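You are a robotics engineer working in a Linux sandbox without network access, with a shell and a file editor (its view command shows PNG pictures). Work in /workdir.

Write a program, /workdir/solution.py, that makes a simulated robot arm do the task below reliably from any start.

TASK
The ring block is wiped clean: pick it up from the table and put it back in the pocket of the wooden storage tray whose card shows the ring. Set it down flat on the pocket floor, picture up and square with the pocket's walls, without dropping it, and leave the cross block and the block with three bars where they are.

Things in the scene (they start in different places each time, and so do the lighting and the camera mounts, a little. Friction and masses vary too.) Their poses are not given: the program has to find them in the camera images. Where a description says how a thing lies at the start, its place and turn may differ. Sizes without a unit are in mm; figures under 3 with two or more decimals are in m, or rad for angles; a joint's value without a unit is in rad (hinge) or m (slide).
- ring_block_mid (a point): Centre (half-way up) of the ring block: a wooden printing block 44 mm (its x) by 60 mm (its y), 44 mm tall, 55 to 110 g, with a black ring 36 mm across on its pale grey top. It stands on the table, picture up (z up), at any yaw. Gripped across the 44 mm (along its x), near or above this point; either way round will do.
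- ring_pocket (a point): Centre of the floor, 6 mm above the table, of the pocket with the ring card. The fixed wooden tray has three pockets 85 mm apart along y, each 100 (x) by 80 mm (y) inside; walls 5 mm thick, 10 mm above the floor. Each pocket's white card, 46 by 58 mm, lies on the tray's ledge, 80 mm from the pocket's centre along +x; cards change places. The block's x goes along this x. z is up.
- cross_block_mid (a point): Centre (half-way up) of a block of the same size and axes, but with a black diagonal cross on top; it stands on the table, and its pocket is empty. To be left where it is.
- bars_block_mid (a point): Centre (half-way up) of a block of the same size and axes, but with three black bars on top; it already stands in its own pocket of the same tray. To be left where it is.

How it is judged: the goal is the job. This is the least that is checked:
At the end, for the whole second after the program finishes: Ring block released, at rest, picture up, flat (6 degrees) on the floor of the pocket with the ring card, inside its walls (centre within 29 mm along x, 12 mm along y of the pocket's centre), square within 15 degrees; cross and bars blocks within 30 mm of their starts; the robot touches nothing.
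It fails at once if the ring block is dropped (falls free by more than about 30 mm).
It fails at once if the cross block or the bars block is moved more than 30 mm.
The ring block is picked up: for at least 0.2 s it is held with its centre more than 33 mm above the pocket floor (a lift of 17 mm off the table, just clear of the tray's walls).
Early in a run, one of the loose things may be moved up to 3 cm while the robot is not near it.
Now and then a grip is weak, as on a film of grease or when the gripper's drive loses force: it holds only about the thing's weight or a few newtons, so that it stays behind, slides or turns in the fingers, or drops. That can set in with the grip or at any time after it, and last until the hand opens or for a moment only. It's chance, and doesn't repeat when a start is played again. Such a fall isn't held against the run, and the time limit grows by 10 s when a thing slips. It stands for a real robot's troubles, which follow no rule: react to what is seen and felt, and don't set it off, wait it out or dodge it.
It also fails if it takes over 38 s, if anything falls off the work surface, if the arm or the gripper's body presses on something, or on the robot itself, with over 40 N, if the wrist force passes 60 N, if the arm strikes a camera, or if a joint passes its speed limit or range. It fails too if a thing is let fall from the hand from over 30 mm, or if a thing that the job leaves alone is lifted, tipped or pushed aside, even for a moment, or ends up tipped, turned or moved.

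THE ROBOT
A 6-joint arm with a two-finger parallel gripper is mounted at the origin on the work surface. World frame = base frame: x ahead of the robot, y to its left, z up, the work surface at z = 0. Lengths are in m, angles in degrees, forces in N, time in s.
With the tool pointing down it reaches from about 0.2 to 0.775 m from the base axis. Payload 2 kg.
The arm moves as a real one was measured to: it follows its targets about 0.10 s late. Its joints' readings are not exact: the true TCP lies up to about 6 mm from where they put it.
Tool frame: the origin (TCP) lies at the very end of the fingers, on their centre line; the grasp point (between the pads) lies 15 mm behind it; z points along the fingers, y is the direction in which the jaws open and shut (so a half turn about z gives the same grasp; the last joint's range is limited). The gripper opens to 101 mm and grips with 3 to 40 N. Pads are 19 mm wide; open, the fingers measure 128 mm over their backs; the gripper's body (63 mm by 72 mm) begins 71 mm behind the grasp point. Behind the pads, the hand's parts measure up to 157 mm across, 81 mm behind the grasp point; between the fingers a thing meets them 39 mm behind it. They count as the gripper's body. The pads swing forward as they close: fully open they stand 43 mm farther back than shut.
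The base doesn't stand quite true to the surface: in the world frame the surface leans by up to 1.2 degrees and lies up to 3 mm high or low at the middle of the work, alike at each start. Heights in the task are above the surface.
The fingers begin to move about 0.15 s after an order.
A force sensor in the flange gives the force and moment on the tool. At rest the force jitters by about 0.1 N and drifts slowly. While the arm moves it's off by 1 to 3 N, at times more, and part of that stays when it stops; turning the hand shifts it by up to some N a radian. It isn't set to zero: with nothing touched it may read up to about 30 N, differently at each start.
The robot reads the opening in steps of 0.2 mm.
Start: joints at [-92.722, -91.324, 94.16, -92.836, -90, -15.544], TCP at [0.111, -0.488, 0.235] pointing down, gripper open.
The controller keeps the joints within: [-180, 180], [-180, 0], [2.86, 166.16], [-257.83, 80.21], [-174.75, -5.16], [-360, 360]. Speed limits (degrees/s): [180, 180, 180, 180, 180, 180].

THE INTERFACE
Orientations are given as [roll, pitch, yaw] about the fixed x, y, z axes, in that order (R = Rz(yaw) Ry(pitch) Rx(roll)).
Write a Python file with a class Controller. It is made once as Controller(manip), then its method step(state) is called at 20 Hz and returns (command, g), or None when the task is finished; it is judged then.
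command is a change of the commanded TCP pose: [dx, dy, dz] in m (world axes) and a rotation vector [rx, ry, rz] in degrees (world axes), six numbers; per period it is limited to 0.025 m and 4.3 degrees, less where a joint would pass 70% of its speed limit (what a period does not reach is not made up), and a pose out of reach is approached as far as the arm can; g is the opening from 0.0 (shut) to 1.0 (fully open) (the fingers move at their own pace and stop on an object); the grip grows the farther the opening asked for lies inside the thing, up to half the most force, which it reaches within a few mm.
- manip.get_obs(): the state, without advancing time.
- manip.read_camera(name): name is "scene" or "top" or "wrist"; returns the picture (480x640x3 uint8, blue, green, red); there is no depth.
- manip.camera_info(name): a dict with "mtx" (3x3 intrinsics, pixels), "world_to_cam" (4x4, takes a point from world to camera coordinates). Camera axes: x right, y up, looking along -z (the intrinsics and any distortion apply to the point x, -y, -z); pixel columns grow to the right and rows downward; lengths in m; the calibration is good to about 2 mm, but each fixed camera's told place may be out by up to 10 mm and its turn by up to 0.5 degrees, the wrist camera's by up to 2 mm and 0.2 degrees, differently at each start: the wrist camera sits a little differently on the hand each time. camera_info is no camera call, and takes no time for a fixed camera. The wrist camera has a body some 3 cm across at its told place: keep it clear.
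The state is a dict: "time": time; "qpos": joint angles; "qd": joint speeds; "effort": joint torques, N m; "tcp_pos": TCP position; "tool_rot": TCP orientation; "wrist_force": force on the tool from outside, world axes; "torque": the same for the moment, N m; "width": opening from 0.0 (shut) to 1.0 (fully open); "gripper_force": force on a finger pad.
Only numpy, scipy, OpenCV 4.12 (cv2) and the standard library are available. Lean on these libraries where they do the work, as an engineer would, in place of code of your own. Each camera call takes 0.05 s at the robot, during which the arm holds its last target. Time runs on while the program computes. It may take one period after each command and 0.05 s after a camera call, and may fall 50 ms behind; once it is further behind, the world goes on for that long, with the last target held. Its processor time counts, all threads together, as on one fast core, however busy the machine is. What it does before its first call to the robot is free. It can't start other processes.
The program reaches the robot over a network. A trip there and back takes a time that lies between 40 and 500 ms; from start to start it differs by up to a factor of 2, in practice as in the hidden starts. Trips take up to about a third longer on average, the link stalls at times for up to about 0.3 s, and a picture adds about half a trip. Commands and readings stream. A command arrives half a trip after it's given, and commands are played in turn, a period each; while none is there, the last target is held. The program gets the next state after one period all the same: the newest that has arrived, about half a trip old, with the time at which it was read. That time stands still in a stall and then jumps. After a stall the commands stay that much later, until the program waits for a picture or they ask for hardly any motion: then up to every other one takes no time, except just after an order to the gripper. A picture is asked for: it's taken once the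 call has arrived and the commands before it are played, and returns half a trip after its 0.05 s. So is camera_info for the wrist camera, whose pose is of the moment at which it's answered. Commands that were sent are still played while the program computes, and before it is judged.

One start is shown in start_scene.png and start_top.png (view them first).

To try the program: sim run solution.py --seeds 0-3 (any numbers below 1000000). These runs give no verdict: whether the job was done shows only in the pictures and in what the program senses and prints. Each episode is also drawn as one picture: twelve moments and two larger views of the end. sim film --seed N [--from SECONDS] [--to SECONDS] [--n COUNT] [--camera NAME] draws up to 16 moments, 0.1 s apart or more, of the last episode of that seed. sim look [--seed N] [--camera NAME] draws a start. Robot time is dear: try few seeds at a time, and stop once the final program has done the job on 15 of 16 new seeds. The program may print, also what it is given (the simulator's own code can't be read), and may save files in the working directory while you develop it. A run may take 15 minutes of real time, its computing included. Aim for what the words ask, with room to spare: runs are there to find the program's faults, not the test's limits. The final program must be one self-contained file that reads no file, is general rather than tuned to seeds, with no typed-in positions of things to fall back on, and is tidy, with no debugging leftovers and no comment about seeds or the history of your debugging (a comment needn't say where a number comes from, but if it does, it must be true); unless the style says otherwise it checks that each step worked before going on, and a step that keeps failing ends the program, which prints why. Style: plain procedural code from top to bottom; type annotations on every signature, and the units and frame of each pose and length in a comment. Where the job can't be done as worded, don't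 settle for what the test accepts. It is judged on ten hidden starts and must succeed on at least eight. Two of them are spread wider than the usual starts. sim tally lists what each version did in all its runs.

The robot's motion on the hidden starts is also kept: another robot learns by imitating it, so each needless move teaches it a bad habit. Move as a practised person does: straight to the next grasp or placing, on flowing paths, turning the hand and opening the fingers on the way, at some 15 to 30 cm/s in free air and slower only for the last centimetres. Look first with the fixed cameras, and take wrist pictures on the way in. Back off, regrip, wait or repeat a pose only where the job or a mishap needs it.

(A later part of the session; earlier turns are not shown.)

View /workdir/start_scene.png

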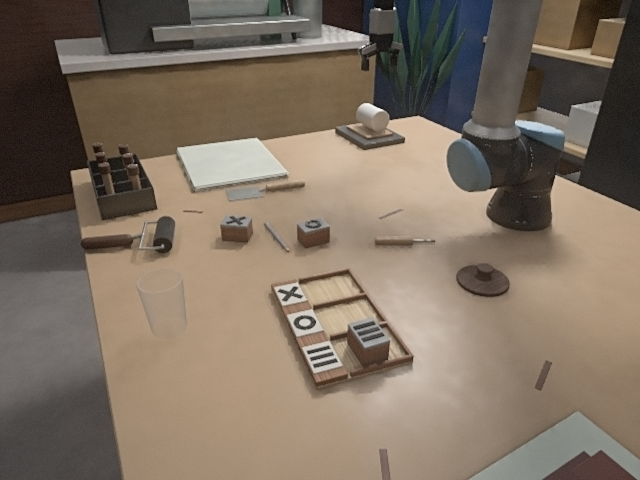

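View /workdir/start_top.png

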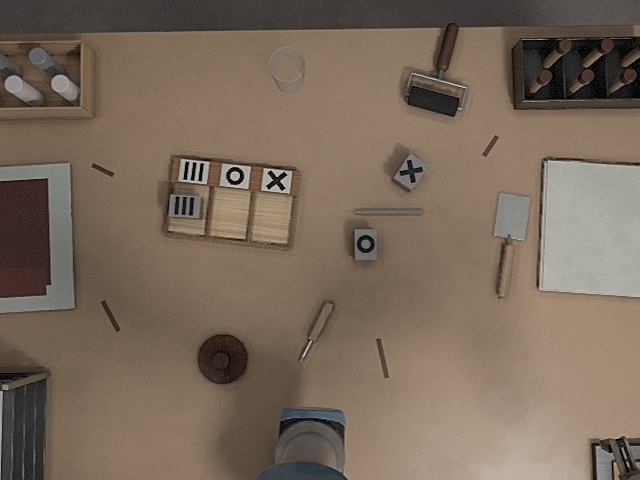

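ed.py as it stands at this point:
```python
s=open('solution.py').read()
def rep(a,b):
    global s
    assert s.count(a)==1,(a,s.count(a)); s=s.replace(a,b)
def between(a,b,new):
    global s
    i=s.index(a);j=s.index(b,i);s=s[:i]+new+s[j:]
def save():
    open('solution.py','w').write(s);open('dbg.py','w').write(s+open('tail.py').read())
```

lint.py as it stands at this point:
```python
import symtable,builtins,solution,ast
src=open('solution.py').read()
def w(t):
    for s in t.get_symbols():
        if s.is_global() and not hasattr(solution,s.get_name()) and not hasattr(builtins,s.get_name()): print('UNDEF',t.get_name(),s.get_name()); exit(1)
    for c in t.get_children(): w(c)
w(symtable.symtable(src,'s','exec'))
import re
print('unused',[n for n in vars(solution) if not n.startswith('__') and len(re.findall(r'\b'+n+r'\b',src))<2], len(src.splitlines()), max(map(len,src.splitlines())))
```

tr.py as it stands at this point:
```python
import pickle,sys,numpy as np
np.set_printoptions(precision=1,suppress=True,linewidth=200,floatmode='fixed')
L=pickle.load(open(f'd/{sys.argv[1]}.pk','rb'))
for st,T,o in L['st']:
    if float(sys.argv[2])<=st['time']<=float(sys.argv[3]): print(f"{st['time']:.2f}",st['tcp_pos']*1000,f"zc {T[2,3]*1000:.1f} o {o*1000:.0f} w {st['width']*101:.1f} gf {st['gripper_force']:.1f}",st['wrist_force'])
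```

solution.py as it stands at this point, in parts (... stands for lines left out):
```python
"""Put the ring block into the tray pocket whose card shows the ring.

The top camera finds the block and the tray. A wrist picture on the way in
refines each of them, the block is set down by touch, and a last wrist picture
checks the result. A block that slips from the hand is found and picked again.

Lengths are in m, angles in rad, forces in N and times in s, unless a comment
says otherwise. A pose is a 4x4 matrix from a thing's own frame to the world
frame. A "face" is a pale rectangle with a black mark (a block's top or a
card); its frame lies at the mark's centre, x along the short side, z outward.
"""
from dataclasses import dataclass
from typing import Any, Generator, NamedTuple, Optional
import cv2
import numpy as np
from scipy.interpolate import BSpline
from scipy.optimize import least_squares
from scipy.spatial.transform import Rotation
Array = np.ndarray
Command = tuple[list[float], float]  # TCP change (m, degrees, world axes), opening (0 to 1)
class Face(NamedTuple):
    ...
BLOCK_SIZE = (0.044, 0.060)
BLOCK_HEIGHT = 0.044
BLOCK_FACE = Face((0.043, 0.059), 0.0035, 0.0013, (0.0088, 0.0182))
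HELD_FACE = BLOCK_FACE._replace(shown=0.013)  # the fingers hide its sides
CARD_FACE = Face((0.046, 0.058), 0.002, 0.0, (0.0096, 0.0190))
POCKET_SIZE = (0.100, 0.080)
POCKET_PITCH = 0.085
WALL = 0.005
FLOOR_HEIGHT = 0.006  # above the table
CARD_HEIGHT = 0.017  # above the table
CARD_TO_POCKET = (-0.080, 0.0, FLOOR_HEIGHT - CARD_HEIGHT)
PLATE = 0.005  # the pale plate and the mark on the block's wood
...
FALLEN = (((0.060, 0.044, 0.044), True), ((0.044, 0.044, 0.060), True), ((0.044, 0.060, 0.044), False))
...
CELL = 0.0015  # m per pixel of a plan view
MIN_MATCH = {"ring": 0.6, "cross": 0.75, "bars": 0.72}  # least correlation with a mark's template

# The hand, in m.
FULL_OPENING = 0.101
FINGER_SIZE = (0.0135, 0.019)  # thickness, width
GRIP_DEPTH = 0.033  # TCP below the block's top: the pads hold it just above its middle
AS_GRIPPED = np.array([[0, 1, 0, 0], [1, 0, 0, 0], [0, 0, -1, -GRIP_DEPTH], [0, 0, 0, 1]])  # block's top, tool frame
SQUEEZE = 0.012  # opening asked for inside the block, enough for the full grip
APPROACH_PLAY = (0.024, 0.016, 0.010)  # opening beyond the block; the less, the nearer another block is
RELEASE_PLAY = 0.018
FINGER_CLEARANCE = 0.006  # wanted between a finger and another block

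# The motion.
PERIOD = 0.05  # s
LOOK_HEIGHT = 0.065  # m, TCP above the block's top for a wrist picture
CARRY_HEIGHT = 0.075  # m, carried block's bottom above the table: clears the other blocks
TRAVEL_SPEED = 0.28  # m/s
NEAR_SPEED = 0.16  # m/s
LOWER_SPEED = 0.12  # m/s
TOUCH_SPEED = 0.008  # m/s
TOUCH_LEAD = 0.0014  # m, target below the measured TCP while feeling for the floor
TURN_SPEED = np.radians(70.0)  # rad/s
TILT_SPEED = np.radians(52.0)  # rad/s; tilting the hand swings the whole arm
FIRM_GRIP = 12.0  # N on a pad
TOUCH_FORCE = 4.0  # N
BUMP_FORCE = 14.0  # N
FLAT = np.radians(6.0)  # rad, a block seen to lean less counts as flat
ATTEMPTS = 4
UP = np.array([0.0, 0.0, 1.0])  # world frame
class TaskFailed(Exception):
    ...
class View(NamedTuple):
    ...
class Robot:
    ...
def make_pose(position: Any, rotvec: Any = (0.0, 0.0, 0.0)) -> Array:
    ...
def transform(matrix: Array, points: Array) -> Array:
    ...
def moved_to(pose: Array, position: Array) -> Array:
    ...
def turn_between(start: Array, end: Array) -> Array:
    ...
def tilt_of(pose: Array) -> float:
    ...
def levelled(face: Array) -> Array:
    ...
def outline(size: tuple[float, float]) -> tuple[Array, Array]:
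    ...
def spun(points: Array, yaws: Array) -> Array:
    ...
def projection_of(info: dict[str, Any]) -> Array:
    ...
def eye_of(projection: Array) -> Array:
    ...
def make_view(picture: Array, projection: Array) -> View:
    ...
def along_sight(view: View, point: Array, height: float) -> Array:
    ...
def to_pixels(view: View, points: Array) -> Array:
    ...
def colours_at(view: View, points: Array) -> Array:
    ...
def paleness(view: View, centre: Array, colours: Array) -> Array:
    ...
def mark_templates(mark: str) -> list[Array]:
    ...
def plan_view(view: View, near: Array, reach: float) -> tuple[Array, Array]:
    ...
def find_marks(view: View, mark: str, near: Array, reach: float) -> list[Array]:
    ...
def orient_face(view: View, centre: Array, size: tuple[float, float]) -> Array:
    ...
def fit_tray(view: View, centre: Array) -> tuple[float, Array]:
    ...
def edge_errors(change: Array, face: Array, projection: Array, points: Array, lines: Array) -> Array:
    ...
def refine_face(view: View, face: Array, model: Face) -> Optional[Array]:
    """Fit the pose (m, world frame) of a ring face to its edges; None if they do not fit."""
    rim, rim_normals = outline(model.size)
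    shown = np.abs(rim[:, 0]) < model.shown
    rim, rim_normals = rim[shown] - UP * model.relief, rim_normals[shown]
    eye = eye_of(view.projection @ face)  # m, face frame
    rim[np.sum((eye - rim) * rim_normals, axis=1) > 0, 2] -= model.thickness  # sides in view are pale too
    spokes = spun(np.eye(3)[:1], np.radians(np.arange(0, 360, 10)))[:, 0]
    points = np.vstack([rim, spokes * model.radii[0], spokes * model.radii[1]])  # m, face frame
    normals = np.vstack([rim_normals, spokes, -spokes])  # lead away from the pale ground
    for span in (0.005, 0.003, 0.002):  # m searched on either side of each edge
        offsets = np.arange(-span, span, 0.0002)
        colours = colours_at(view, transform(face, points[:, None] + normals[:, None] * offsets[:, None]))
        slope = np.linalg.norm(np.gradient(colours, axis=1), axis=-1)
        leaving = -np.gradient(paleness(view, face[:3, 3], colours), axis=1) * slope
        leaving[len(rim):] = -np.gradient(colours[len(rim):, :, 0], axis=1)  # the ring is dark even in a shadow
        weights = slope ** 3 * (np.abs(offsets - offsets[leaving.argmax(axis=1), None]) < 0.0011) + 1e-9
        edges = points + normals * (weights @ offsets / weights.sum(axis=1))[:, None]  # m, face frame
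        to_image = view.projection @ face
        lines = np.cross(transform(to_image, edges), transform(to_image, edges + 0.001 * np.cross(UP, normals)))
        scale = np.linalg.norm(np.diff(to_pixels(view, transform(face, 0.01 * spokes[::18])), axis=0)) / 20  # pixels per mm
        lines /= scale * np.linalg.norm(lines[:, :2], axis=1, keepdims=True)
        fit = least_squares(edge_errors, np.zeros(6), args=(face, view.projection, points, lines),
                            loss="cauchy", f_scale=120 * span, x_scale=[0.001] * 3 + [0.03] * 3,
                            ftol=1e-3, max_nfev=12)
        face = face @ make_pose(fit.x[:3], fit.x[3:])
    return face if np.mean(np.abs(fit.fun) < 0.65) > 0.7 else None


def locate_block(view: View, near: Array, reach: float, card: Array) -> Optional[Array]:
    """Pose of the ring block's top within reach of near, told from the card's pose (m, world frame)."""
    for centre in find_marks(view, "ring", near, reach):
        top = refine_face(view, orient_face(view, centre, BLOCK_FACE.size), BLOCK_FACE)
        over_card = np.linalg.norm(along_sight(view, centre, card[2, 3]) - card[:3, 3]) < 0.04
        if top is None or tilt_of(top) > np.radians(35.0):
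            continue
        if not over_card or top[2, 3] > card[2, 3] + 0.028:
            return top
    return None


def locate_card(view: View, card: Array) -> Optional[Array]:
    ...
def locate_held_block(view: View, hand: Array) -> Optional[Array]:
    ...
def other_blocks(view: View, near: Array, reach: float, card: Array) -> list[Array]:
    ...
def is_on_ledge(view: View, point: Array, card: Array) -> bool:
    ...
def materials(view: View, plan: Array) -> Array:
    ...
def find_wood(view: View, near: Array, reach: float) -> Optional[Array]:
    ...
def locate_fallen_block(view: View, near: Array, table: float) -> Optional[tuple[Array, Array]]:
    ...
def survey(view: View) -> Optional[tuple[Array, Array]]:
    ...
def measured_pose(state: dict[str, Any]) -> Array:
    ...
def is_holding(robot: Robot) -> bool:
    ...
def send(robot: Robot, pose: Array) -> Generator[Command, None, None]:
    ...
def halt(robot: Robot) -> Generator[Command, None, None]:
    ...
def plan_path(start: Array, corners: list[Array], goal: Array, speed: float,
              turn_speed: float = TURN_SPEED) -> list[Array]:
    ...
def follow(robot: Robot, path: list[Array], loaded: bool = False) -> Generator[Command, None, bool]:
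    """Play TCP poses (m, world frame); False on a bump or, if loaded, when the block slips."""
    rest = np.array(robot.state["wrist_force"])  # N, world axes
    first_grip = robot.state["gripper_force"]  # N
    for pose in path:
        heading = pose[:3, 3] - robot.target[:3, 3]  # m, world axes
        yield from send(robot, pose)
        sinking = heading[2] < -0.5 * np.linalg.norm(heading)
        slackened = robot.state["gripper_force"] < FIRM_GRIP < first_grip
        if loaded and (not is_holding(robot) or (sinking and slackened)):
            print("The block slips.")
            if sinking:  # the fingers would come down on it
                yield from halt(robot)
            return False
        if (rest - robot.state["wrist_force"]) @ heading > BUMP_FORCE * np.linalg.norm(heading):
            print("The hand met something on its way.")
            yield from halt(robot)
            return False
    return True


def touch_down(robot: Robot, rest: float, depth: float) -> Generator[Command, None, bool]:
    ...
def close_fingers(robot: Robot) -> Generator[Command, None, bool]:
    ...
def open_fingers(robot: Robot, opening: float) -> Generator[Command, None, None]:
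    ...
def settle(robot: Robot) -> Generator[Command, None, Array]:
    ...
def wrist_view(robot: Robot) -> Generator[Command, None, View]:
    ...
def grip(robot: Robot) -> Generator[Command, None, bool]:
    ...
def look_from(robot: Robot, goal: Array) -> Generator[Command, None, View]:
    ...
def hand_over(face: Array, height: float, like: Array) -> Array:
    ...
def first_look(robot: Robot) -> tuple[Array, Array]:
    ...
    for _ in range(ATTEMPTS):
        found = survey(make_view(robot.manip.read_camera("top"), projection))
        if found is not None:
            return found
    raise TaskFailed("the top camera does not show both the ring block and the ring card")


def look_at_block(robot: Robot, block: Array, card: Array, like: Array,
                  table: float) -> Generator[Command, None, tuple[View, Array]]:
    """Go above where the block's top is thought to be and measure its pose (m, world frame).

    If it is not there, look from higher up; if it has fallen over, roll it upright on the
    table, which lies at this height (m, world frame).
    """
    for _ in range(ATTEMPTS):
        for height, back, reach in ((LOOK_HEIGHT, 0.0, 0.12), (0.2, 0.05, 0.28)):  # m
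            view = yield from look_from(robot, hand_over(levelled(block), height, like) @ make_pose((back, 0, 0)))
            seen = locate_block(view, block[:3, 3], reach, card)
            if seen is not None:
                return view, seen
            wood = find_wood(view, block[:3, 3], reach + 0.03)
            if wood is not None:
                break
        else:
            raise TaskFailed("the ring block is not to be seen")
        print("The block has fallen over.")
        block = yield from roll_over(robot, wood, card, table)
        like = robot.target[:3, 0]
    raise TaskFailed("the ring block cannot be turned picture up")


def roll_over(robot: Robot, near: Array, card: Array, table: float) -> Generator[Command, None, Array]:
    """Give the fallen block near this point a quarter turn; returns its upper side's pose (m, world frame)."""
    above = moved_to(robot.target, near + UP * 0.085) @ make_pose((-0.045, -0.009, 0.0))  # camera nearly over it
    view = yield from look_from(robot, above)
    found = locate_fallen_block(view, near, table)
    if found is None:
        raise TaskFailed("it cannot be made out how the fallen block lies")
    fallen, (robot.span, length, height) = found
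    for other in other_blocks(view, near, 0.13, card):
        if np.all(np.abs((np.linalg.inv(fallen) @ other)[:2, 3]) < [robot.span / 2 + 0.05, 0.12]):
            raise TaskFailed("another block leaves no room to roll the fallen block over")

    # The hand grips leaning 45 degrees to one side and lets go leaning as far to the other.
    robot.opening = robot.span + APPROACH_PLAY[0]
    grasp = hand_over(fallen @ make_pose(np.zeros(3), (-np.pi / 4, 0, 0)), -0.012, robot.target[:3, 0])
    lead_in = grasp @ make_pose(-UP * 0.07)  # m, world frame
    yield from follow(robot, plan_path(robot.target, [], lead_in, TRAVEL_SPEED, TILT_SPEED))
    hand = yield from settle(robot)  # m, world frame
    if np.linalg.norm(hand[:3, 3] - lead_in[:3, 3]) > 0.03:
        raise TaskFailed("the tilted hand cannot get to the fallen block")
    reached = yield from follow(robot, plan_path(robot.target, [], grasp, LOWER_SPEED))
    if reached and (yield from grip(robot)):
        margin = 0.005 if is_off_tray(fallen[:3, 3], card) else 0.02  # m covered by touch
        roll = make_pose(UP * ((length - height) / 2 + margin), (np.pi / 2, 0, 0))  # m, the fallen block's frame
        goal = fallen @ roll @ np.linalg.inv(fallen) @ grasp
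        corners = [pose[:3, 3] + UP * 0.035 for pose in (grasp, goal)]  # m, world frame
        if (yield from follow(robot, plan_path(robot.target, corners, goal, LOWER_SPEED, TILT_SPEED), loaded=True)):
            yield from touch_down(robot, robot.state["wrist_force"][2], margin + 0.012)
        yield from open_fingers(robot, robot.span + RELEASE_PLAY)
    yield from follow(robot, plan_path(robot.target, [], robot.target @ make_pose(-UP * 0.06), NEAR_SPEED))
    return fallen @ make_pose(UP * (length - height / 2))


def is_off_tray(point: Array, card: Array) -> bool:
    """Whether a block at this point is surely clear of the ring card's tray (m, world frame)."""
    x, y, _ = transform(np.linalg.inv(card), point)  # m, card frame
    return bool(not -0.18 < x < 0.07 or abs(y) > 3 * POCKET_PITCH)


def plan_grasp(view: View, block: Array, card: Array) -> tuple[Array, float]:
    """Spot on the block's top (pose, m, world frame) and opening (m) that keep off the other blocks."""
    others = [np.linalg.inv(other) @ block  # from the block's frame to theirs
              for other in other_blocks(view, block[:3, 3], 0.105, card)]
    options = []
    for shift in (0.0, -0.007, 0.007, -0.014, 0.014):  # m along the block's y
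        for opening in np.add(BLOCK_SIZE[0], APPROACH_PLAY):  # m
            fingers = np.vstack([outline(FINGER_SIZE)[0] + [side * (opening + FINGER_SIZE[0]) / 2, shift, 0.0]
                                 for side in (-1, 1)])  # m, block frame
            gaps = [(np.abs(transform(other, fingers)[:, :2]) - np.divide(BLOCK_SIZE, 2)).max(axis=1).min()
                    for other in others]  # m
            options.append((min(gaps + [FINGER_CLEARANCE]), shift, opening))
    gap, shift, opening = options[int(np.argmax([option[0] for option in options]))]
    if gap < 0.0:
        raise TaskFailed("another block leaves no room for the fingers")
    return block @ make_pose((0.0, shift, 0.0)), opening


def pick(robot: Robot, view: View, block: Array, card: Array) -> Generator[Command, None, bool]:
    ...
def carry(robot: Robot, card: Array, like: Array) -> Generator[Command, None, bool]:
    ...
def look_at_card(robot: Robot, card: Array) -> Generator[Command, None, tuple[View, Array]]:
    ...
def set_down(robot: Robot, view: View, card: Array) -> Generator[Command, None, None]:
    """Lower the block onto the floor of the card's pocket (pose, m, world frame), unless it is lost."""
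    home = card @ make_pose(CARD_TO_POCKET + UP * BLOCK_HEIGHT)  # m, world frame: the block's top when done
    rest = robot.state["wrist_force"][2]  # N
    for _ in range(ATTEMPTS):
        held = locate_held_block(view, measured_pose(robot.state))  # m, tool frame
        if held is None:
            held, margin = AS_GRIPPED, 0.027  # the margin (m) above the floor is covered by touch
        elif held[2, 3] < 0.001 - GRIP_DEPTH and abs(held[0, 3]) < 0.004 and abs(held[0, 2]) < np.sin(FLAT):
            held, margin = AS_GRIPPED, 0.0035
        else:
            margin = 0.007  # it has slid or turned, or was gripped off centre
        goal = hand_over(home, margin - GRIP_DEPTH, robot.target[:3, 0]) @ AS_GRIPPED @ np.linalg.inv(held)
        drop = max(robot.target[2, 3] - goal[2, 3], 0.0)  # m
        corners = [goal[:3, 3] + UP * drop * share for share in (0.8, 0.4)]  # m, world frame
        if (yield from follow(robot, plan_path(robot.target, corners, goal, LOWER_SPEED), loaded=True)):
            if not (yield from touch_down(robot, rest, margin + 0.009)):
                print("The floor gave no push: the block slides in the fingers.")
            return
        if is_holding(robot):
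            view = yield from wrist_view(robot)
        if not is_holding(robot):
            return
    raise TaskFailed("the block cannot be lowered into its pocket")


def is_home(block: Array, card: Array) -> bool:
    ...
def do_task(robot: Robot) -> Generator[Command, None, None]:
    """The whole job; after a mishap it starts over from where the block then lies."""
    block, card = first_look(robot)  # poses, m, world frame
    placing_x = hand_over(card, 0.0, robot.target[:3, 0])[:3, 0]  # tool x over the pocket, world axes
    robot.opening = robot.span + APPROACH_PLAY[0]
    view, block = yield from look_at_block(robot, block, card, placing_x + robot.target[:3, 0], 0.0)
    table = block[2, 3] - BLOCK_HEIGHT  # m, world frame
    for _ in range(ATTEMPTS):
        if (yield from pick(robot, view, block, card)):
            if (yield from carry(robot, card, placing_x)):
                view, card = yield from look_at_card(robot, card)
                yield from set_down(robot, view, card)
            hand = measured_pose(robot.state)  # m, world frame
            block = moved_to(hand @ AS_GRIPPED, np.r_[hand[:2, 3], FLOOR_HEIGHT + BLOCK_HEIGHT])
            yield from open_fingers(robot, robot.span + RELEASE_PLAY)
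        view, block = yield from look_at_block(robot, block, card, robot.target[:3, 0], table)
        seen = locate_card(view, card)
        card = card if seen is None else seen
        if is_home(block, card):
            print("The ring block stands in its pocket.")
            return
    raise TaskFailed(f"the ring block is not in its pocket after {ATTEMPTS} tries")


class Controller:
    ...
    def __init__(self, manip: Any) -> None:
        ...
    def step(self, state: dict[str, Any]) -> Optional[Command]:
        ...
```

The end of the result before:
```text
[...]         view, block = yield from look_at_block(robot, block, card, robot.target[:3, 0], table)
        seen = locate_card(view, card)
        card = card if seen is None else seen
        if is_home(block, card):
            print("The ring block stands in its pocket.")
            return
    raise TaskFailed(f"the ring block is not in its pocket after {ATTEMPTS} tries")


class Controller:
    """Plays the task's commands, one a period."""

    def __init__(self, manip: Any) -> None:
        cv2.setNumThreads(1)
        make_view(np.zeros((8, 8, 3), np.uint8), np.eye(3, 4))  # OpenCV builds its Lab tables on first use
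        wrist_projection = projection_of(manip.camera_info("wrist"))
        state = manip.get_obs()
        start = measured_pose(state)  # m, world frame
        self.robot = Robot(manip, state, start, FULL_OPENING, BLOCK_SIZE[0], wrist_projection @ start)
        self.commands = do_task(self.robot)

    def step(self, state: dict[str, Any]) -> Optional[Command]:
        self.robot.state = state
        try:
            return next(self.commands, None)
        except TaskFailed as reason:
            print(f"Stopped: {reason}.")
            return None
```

```bash
cd /workdir; python3 - <<'E'
from ed import *
import ed
rep("AS_GRIPPED, 0.0035","AS_GRIPPED, 0.0042")
rep("is found and picked again.","is found, rolled upright\nif it fell over, and picked again.")
rep("The floor gave no push: the block slides in the fingers.","The pocket's floor was not felt.")
rep("""        scale = np.linalg.norm(np.diff(to_pixels(view, transform(face, 0.01 * spokes[::18])), axis=0)) / 20  # pixels per mm
""","""        millimetre = transform(face, np.array([[0.0, 0.0, 0.0], [0.001, 0.0, 0.0]]))  # m, world frame
        scale = np.linalg.norm(np.diff(to_pixels(view, millimetre), axis=0))  # pixels per mm
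""")
rep("AS_GRIPPED = np.array([[0, 1, 0, 0], [1, 0, 0, 0], [0, 0, -1, -GRIP_DEPTH], [0, 0, 0, 1]])  # block's top, tool frame","# Pose of the gripped block's top (m, tool frame).\nAS_GRIPPED = np.array([[0, 1, 0, 0], [1, 0, 0, 0], [0, 0, -1, -GRIP_DEPTH], [0, 0, 0, 1]])")
rep("Pose of the ring block's top within reach of near, told from the card's pose (m, world frame).","Pose of the ring block's top within reach of near, passing over the ring card (m, world frame).")
rep("""            print("The ring block stands in its pocket.")""","""            x, y, _ = 1000 * (transform(np.linalg.inv(card), block[:3, 3]) - CARD_TO_POCKET)  # mm, pocket frame
            print(f"The ring block stands in its pocket, ({x:.1f}, {y:.1f}) mm from the centre.")""")
s=ed.s
a,b,c,d=(s.index(k) for k in ("def look_at_block","def roll_over","def is_off_tray","def plan_grasp"))
ed.s=s[:a]+s[c:d]+s[b:c]+s[a:b]+s[d:]
save()
E
(cat dbg.py; cat <<'E'
_p2=plan_grasp
def plan_grasp(v,b,c):
    r=_p2(v,b,c); return r[0]@make_pose((0,0,.011),(np.radians(15),0,0)),r[1]
E
)>f1.py; python3 lint.py && sim run f1.py --seeds 39
```

```text
unused ['Controller'] 800 116
seed 39: ran (11.48 s, 0.11 s of it while the program computed)
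  peaks (forces smoothed over 0.04 s; joint_speed as a share of its limit): {'wrist_N': 18.51, 'joint_speed': 0.32}
  printed:
     log 83594
     top ('[ 591.  -285.1   44. ] [ 0.  0. 44.]', '[587.  244.3  17. ] [ 0.  0. -4.]')
       block [ 592.4 -283.    48.1] [-1.2  0.1 43.3]
     grasp shift 0.0 0.068
       card  [588.4 250.2  18.7] [ 0.1  0.2 -4.3]
       held  [505.8 248.  106.3] [ 13.7   2.  168.3]
     touch True 7.3
       block [507.6 254.   53.2] [-2.2 -0.9 -4. ]
       card  [588.2 248.6  19.3] [-0.1  0.5 -4.2]
     in pocket frame [-0.8 -0.2 44.9] [-2.2 -0.9  0. ]
    The ring block stands in its pocket, (-0.8, -0.2) mm from the centre.
seed 39 drawn, picture: /workdir/pics/film_33_39.png
1 run
```

```bash
cd /workdir; sim run solution.py --seeds 1000-1007
```

```text
seed 1000: ran (10.64 s)
  peaks (forces smoothed over 0.04 s; joint_speed as a share of its limit): {'wrist_N': 14.29, 'joint_speed': 0.32}
  printed:
    The ring block stands in its pocket, (0.1, 1.2) mm from the centre.
seed 1001: ran (13.77 s)
  peaks (forces smoothed over 0.04 s; joint_speed as a share of its limit): {'wrist_N': 12.18, 'joint_speed': 0.4}
  printed:
    The block slips.
    The ring block stands in its pocket, (-0.6, 1.5) mm from the centre.
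seed 1002: ran (10.77 s)
  peaks (forces smoothed over 0.04 s; joint_speed as a share of its limit): {'wrist_N': 17.4, 'joint_speed': 0.39}
  printed:
    The ring block stands in its pocket, (-0.1, 1.0) mm from the centre.
seed 1003: ran (11.02 s)
  peaks (forces smoothed over 0.04 s; joint_speed as a share of its limit): {'wrist_N': 23.5, 'joint_speed': 0.25}
  printed:
    The ring block stands in its pocket, (-0.6, 0.5) mm from the centre.
seed 1004: ran (10.82 s)
  peaks (forces smoothed over 0.04 s; joint_speed as a share of its limit): {'wrist_N': 17.67, 'joint_speed': 0.49}
  printed:
    The hand met something on its way.
    The ring block stands in its pocket, (0.1, 0.3) mm from the centre.
seed 1005: ran (11.76 s)
  peaks (forces smoothed over 0.04 s; joint_speed as a share of its limit): {'wrist_N': 12.26, 'joint_speed': 0.39}
  printed:
    The ring block stands in its pocket, (0.5, -0.2) mm from the centre.
seed 1006: ran (10.14 s)
  peaks (forces smoothed over 0.04 s; joint_speed as a share of its limit): {'wrist_N': 18.31, 'joint_speed': 0.36}
  printed:
    The ring block stands in its pocket, (1.2, 0.7) mm from the centre.
seed 1007: ran (10.32 s)
  peaks (forces smoothed over 0.04 s; joint_speed as a share of its limit): {'wrist_N': 15.45, 'joint_speed': 0.42}
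  printed:
    The ring block stands in its pocket, (0.5, -0.9) mm from the centre.
seed 1000 drawn, picture: /workdir/pics/film_41_1000.png
seed 1001 drawn, picture: /workdir/pics/film_41_1001.png
seed 1002 drawn, picture: /workdir/pics/film_41_1002.png
seed 1003 drawn, picture: /workdir/pics/film_41_1003.png
seed 1004 drawn, picture: /workdir/pics/film_41_1004.png
seed 1005 drawn, picture: /workdir/pics/film_41_1005.png
seed 1006 drawn, picture: /workdir/pics/film_41_1006.png
seed 1007 drawn, picture: /workdir/pics/film_41_1007.png
8 run
```

```bash
cd /workdir; sim film --seed 1004 --from 3.4 --to 9.4 --n 16 --camera wrist | awk '{print $2}' | xargs -I{} cp {} m.png
```

View /workdir/m.png

View /workdir/pics/film_41_1001.png

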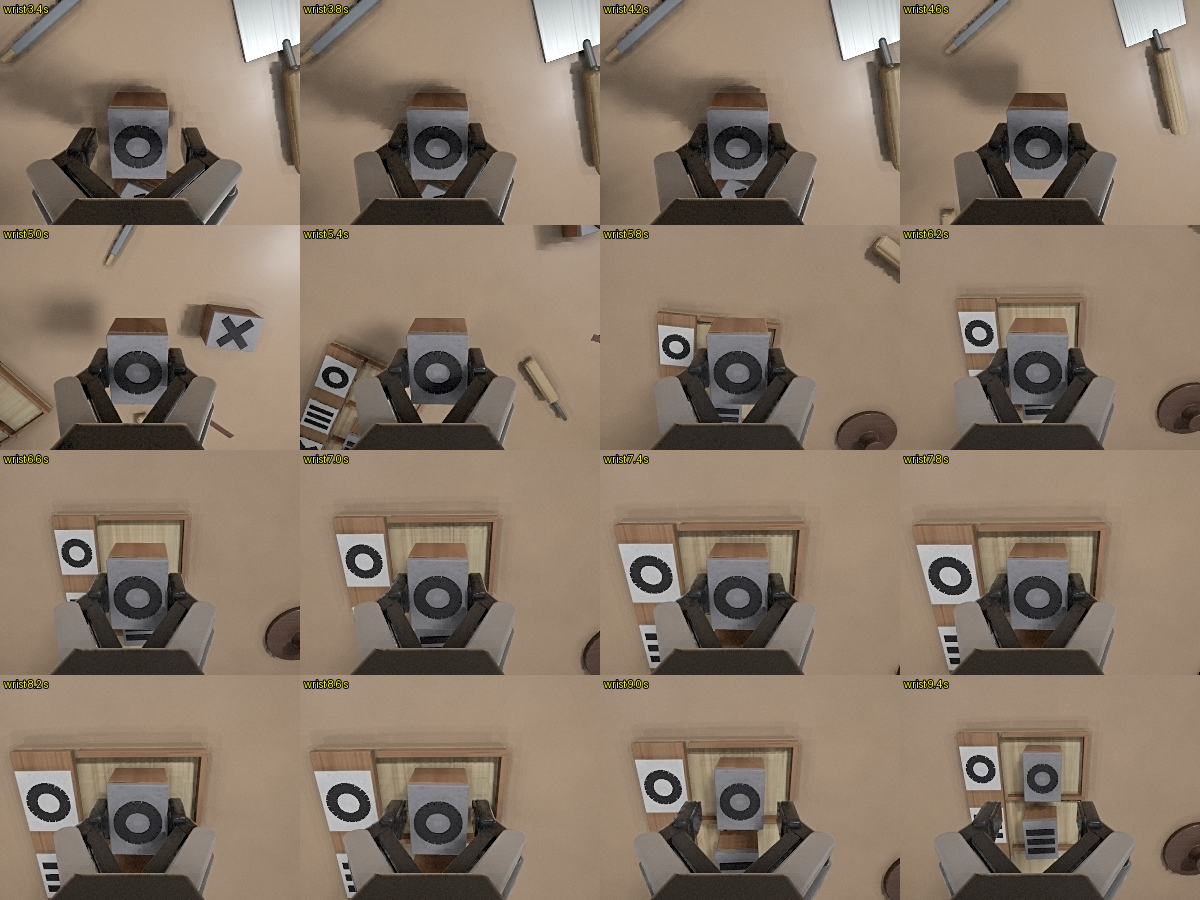

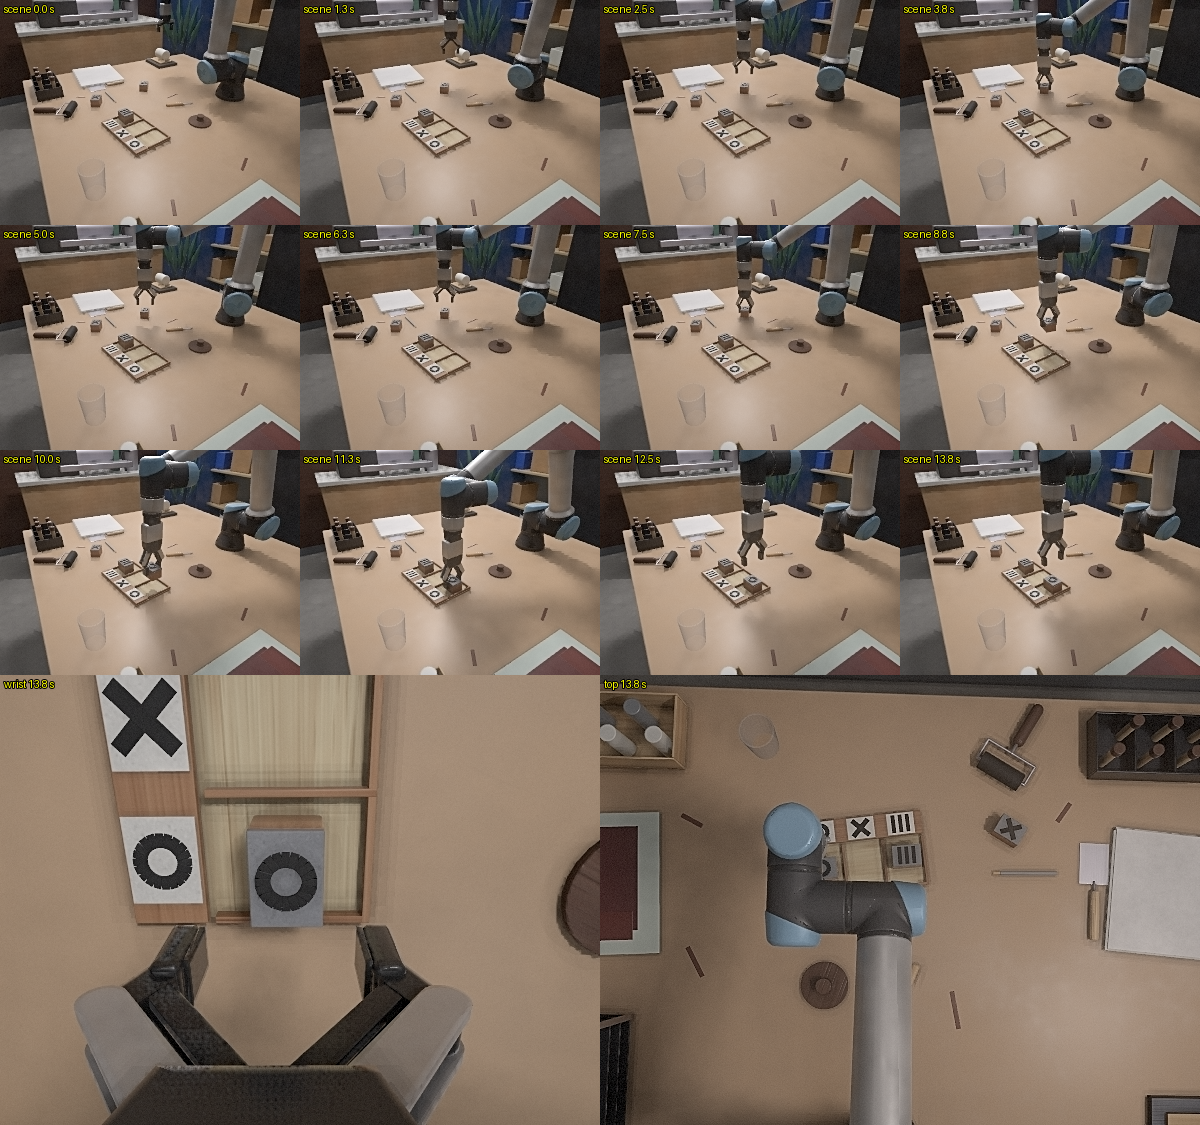

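```bash
cd /workdir; python3 - <<'E'
from ed import *
rep("""        if (rest - robot.state["wrist_force"]) @""","""        if heading[2] > 0.5 * np.linalg.norm(heading):  # lifting off ends whatever push the table gave
            rest = np.array(robot.state["wrist_force"])
        elif (rest - robot.state["wrist_force"]) @""")
save()
E
python3 lint.py && sim run dbg.py --seeds 1004 | tee o.txt; python3 tr.py $(awk '/ log /{print $2}' o.txt) 3.5 4.3
```

```text
unused ['Controller'] 802 116
seed 1004: ran (10.16 s, 0.11 s of it while the program computed)
  peaks (forces smoothed over 0.04 s; joint_speed as a share of its limit): {'wrist_N': 17.9, 'joint_speed': 0.5}
  printed:
     log 83473
     top ('[ 510.1 -289.9   44. ] [ 0.  0. 70.]', '[609.4  56.9  17. ] [ 0.  0. -3.]')
       block [ 487.8 -277.7   48.3] [ 1.2  0.8 70.9]
     grasp shift 0.0 0.068
       card  [614.9  76.7  21. ] [-0.1  0.3 -2.7]
       held  [529.3  61.4 119.6] [ -2.   -0.5 172.6]
     touch True 5.7
       block [534.4  80.7  56.2] [-1.2  0.5 -3.4]
       card  [614.1  75.9  22.6] [-0.3  0.7 -2.5]
     in pocket frame [ 0.1  0.6 44.6] [-1.2  0.5 -0.4]
    The ring block stands in its pocket, (0.1, 0.6) mm from the centre.
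seed 1004 drawn, picture: /workdir/pics/film_42_1004.png
1 run
3.52 [ 487.7 -277.5   15.7] zc 15.3 o 32 w 67.9 gf 0.0 [ 1.1 -1.6  6.1]
3.57 [ 487.8 -277.6   15.4] zc 15.3 o 32 w 67.9 gf 0.0 [ 1.5 -1.6  5.4]
3.62 [ 487.8 -277.6   15.3] zc 15.3 o 32 w 67.5 gf 0.0 [ 1.6 -1.5  5.6]
3.67 [ 487.8 -277.6   15.3] zc 15.3 o 32 w 61.9 gf 0.0 [ 1.4 -1.8  5.4]
3.72 [ 487.8 -277.6   15.3] zc 15.3 o 32 w 55.6 gf 0.0 [ 1.9 -1.6  5.6]
3.77 [ 487.8 -277.6   15.3] zc 15.3 o 32 w 49.2 gf 0.0 [ 1.7 -1.2  5.5]
3.82 [ 487.8 -277.7   15.4] zc 15.7 o 32 w 43.9 gf 16.6 [-2.8  1.3 18.5]
3.87 [ 487.8 -277.8   15.5] zc 17.3 o 32 w 43.7 gf 18.3 [-0.6 -0.3 10.2]
3.92 [ 487.8 -277.8   15.6] zc 21.2 o 32 w 43.7 gf 18.4 [ 0.0 -0.9  8.6]
3.97 [ 487.8 -277.7   15.7] zc 28.0 o 32 w 43.7 gf 19.3 [ 1.4 -1.4  4.7]
4.02 [ 487.7 -277.5   16.7] zc 37.8 o 32 w 43.7 gf 19.3 [ 1.9 -1.2  4.2]
4.07 [ 487.6 -277.3   19.4] zc 49.7 o 32 w 43.7 gf 19.3 [ 0.6 -1.3  4.1]
4.12 [ 487.5 -277.1   24.5] zc 62.6 o 32 w 43.7 gf 19.3 [ 1.7 -2.3  3.5]
4.17 [ 487.6 -276.6   32.3] zc 75.0 o 32 w 43.7 gf 19.3 [ 1.0 -0.9  3.6]
4.22 [ 487.8 -275.4   42.6] zc 85.0 o 32 w 43.7 gf 19.3 [ 1.5 -1.9  4.4]
4.27 [ 488.3 -273.0   54.4] zc 90.0 o 32 w 43.7 gf 19.4 [ 1.1 -1.8  4.3]
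```

```bash
cd /workdir; sim run solution.py --seeds 2000-2007 | grep -v -e drawn -e printed
```

```text
seed 2000: ran (10.77 s, 0.05 s of it while the program computed)
  peaks (forces smoothed over 0.04 s; joint_speed as a share of its limit): {'wrist_N': 18.2, 'joint_speed': 0.24}
    The ring block stands in its pocket, (0.2, 0.0) mm from the centre.
seed 2001: ran (10.65 s)
  peaks (forces smoothed over 0.04 s; joint_speed as a share of its limit): {'wrist_N': 23.96, 'joint_speed': 0.32}
    The ring block stands in its pocket, (1.4, 2.2) mm from the centre.
seed 2002: ran (9.92 s, 0.05 s of it while the program computed)
  peaks (forces smoothed over 0.04 s; joint_speed as a share of its limit): {'wrist_N': 15.02, 'joint_speed': 0.26}
    The ring block stands in its pocket, (1.3, 0.1) mm from the centre.
seed 2003: ran (10.0 s)
  peaks (forces smoothed over 0.04 s; joint_speed as a share of its limit): {'wrist_N': 12.39, 'joint_speed': 0.28}
    The ring block stands in its pocket, (1.5, 0.5) mm from the centre.
seed 2004: ran (10.58 s)
  peaks (forces smoothed over 0.04 s; joint_speed as a share of its limit): {'wrist_N': 16.67, 'joint_speed': 0.35}
    The ring block stands in its pocket, (0.9, 1.6) mm from the centre.
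seed 2005: ran (11.09 s)
  peaks (forces smoothed over 0.04 s; joint_speed as a share of its limit): {'wrist_N': 16.04, 'joint_speed': 0.5}
    The ring block stands in its pocket, (-1.6, 0.9) mm from the centre.
seed 2006: ran (10.88 s)
  peaks (forces smoothed over 0.04 s; joint_speed as a share of its limit): {'wrist_N': 12.79, 'joint_speed': 0.46}
    The ring block stands in its pocket, (2.3, -0.5) mm from the centre.
seed 2007: ran (10.68 s)
  peaks (forces smoothed over 0.04 s; joint_speed as a share of its limit): {'wrist_N': 14.9, 'joint_speed': 0.31}
    The ring block stands in its pocket, (-1.0, 0.2) mm from the centre.
8 run
```

```bash
cd /workdir; sim run solution.py --seeds 2008-2015 | grep -v -e drawn -e printed; python3 -c "
import cv2,glob,numpy as np
O=[]
for s in range(2000,2016):
    im=cv2.imread(glob.glob(f'pics/film_*_{s}.png')[0])
    a,b=im[0:225,0:300],im[450:675,900:1200]
    O.append(np.hstack([cv2.resize(x[50:200,50:250],(333,250),interpolation=cv2.INTER_CUBIC) for x in (a,b)]+[cv2.resize(im[675:,:600],(333,250),interpolation=cv2.INTER_AREA)]))
cv2.imwrite('m.png',np.vstack([np.hstack(O[i:i+2]) for i in range(0,16,2)]))"; sim tally | tail -15
```

View /workdir/m.png

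```text
seed 2008: ran (10.75 s)
  peaks (forces smoothed over 0.04 s; joint_speed as a share of its limit): {'wrist_N': 13.27, 'joint_speed': 0.32}
    The ring block stands in its pocket, (0.6, 0.7) mm from the centre.
seed 2009: ran (10.95 s)
  peaks (forces smoothed over 0.04 s; joint_speed as a share of its limit): {'wrist_N': 14.41, 'joint_speed': 0.49}
    The ring block stands in its pocket, (0.4, -0.8) mm from the centre.
seed 2010: ran (11.92 s)
  peaks (forces smoothed over 0.04 s; joint_speed as a share of its limit): {'wrist_N': 13.79, 'joint_speed': 0.39}
    The ring block stands in its pocket, (0.6, 0.9) mm from the centre.
seed 2011: ran (10.79 s)
  peaks (forces smoothed over 0.04 s; joint_speed as a share of its limit): {'wrist_N': 10.67, 'joint_speed': 0.25}
    The ring block stands in its pocket, (0.3, 0.4) mm from the centre.
seed 2012: ran (9.8 s)
  peaks (forces smoothed over 0.04 s; joint_speed as a share of its limit): {'wrist_N': 16.4, 'joint_speed': 0.54}
    The ring block stands in its pocket, (1.0, 0.9) mm from the centre.
seed 2013: ran (11.29 s)
  peaks (forces smoothed over 0.04 s; joint_speed as a share of its limit): {'wrist_N': 18.25, 'joint_speed': 0.4}
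    The ring block stands in its pocket, (0.2, -0.7) mm from the centre.
seed 2014: ran (10.48 s)
  peaks (forces smoothed over 0.04 s; joint_speed as a share of its limit): {'wrist_N': 12.83, 'joint_speed': 0.52}
    The ring block stands in its pocket, (0.3, 1.7) mm from the centre.
seed 2015: ran (10.8 s)
  peaks (forces smoothed over 0.04 s; joint_speed as a share of its limit): {'wrist_N': 10.25, 'joint_speed': 0.39}
    The ring block stands in its pocket, (1.8, 2.8) mm from the centre.
8 run
versions 1-11: 19 runs
version 12, f1.py: 2 runs, on seeds 31-32; peak wrist force 1 N, highest fall 0 mm, largest shift of a thing to be left alone 0 mm
version 13, f2.py: 1 runs, on seeds 33; peak wrist force 1 N, highest fall 0 mm, largest shift of a thing to be left alone 0 mm
version 14, f1.py: 2 runs, on seeds 31-32; peak wrist force 24 N, highest fall 52 mm, largest shift of a thing to be left alone 0 mm
version 15, f2.py: 2 runs, on seeds 33-34; peak wrist force 13 N, highest fall 45 mm, largest shift of a thing to be left alone 0 mm
version 16, f1.py: 1 runs, on seeds 32; peak wrist force 12 N, highest fall 50 mm, largest shift of a thing to be left alone 0 mm
version 17, f2.py: 3 runs, on seeds 35-37; peak wrist force 22 N, highest fall 60 mm, largest shift of a thing to be left alone 0 mm
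version 18, f1.py: 1 runs, on seeds 38; peak wrist force 10 N, highest fall 0 mm, largest shift of a thing to be left alone 0 mm
version 19, f2.py: 1 runs, on seeds 33; peak wrist force 16 N, highest fall 52 mm, largest shift of a thing to be left alone 0 mm
version 20, f1.py: 1 runs, on seeds 39; peak wrist force 18 N, highest fall 0 mm, largest shift of a thing to be left alone 0 mm
version 21, solution.py: 8 runs, on seeds 1000-1007; peak wrist force 24 N, highest fall 0 mm, largest shift of a thing to be left alone 0 mm
version 22, dbg.py: 1 runs, on seeds 1004; peak wrist force 18 N, highest fall 0 mm, largest shift of a thing to be left alone 0 mm
version 23, solution.py as it stands: 16 runs, on seeds 2000-2015; peak wrist force 24 N, highest fall 0 mm, largest shift of a thing to be left alone 0 mm
```

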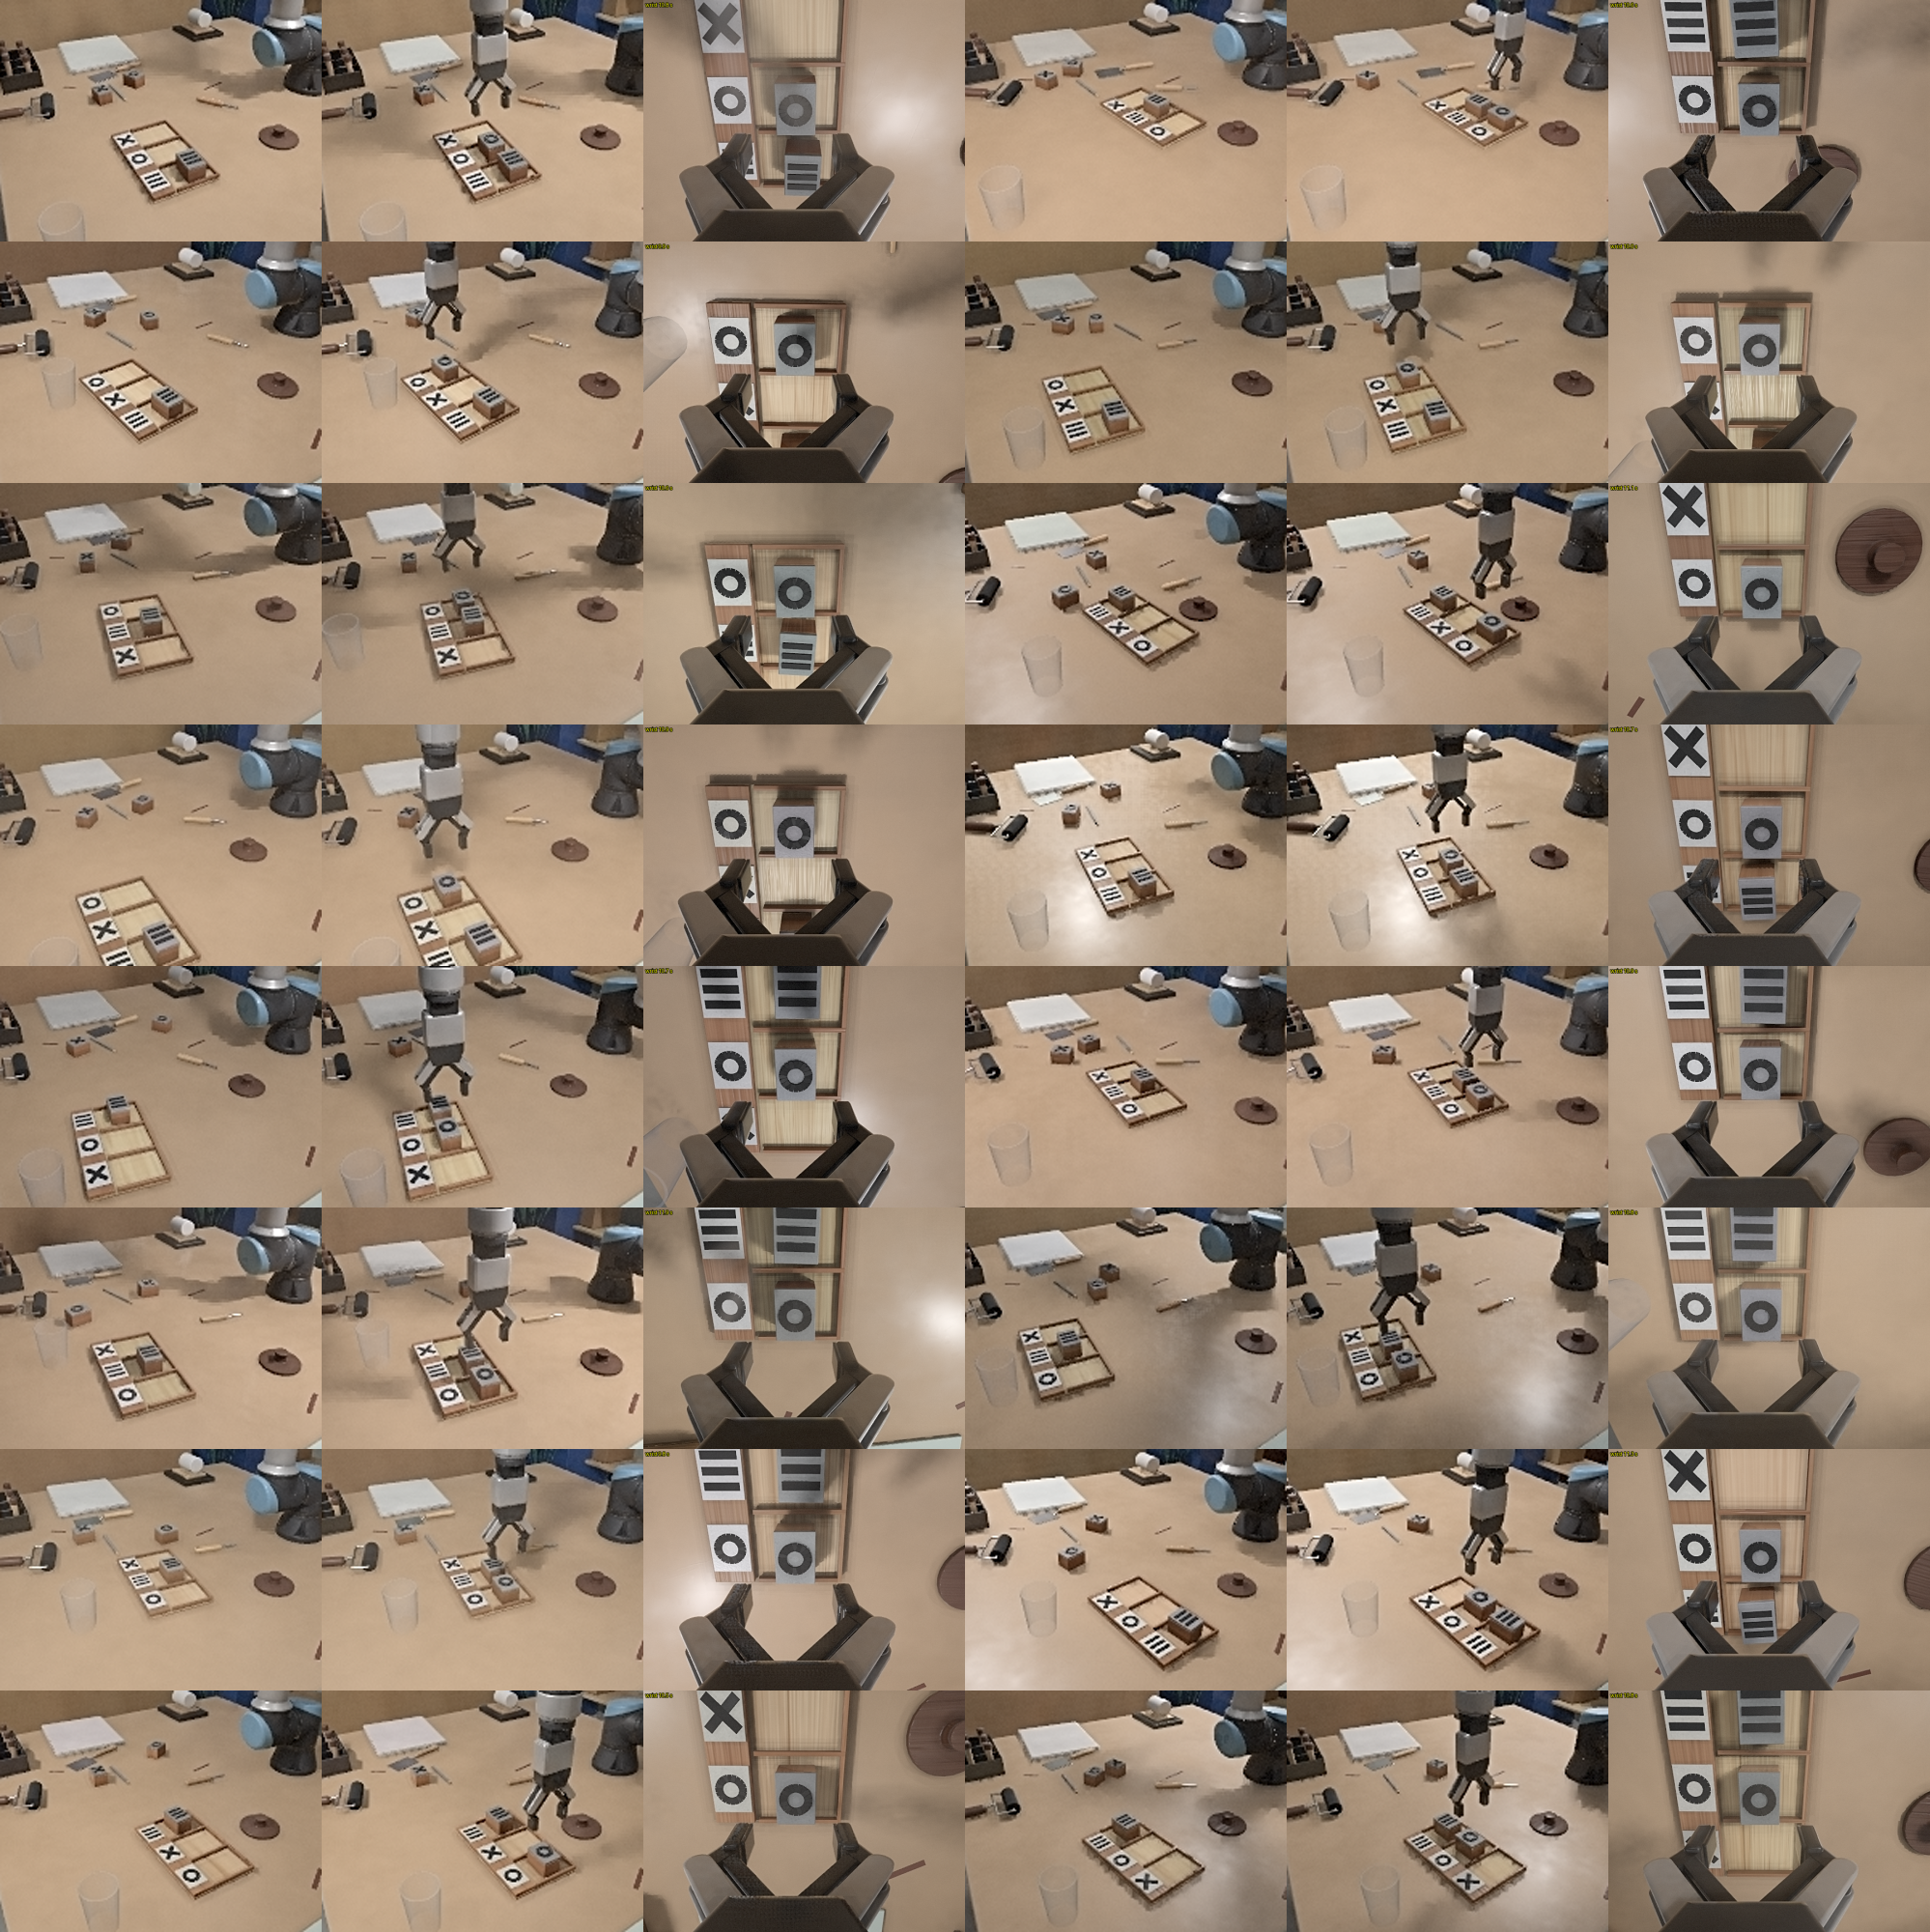

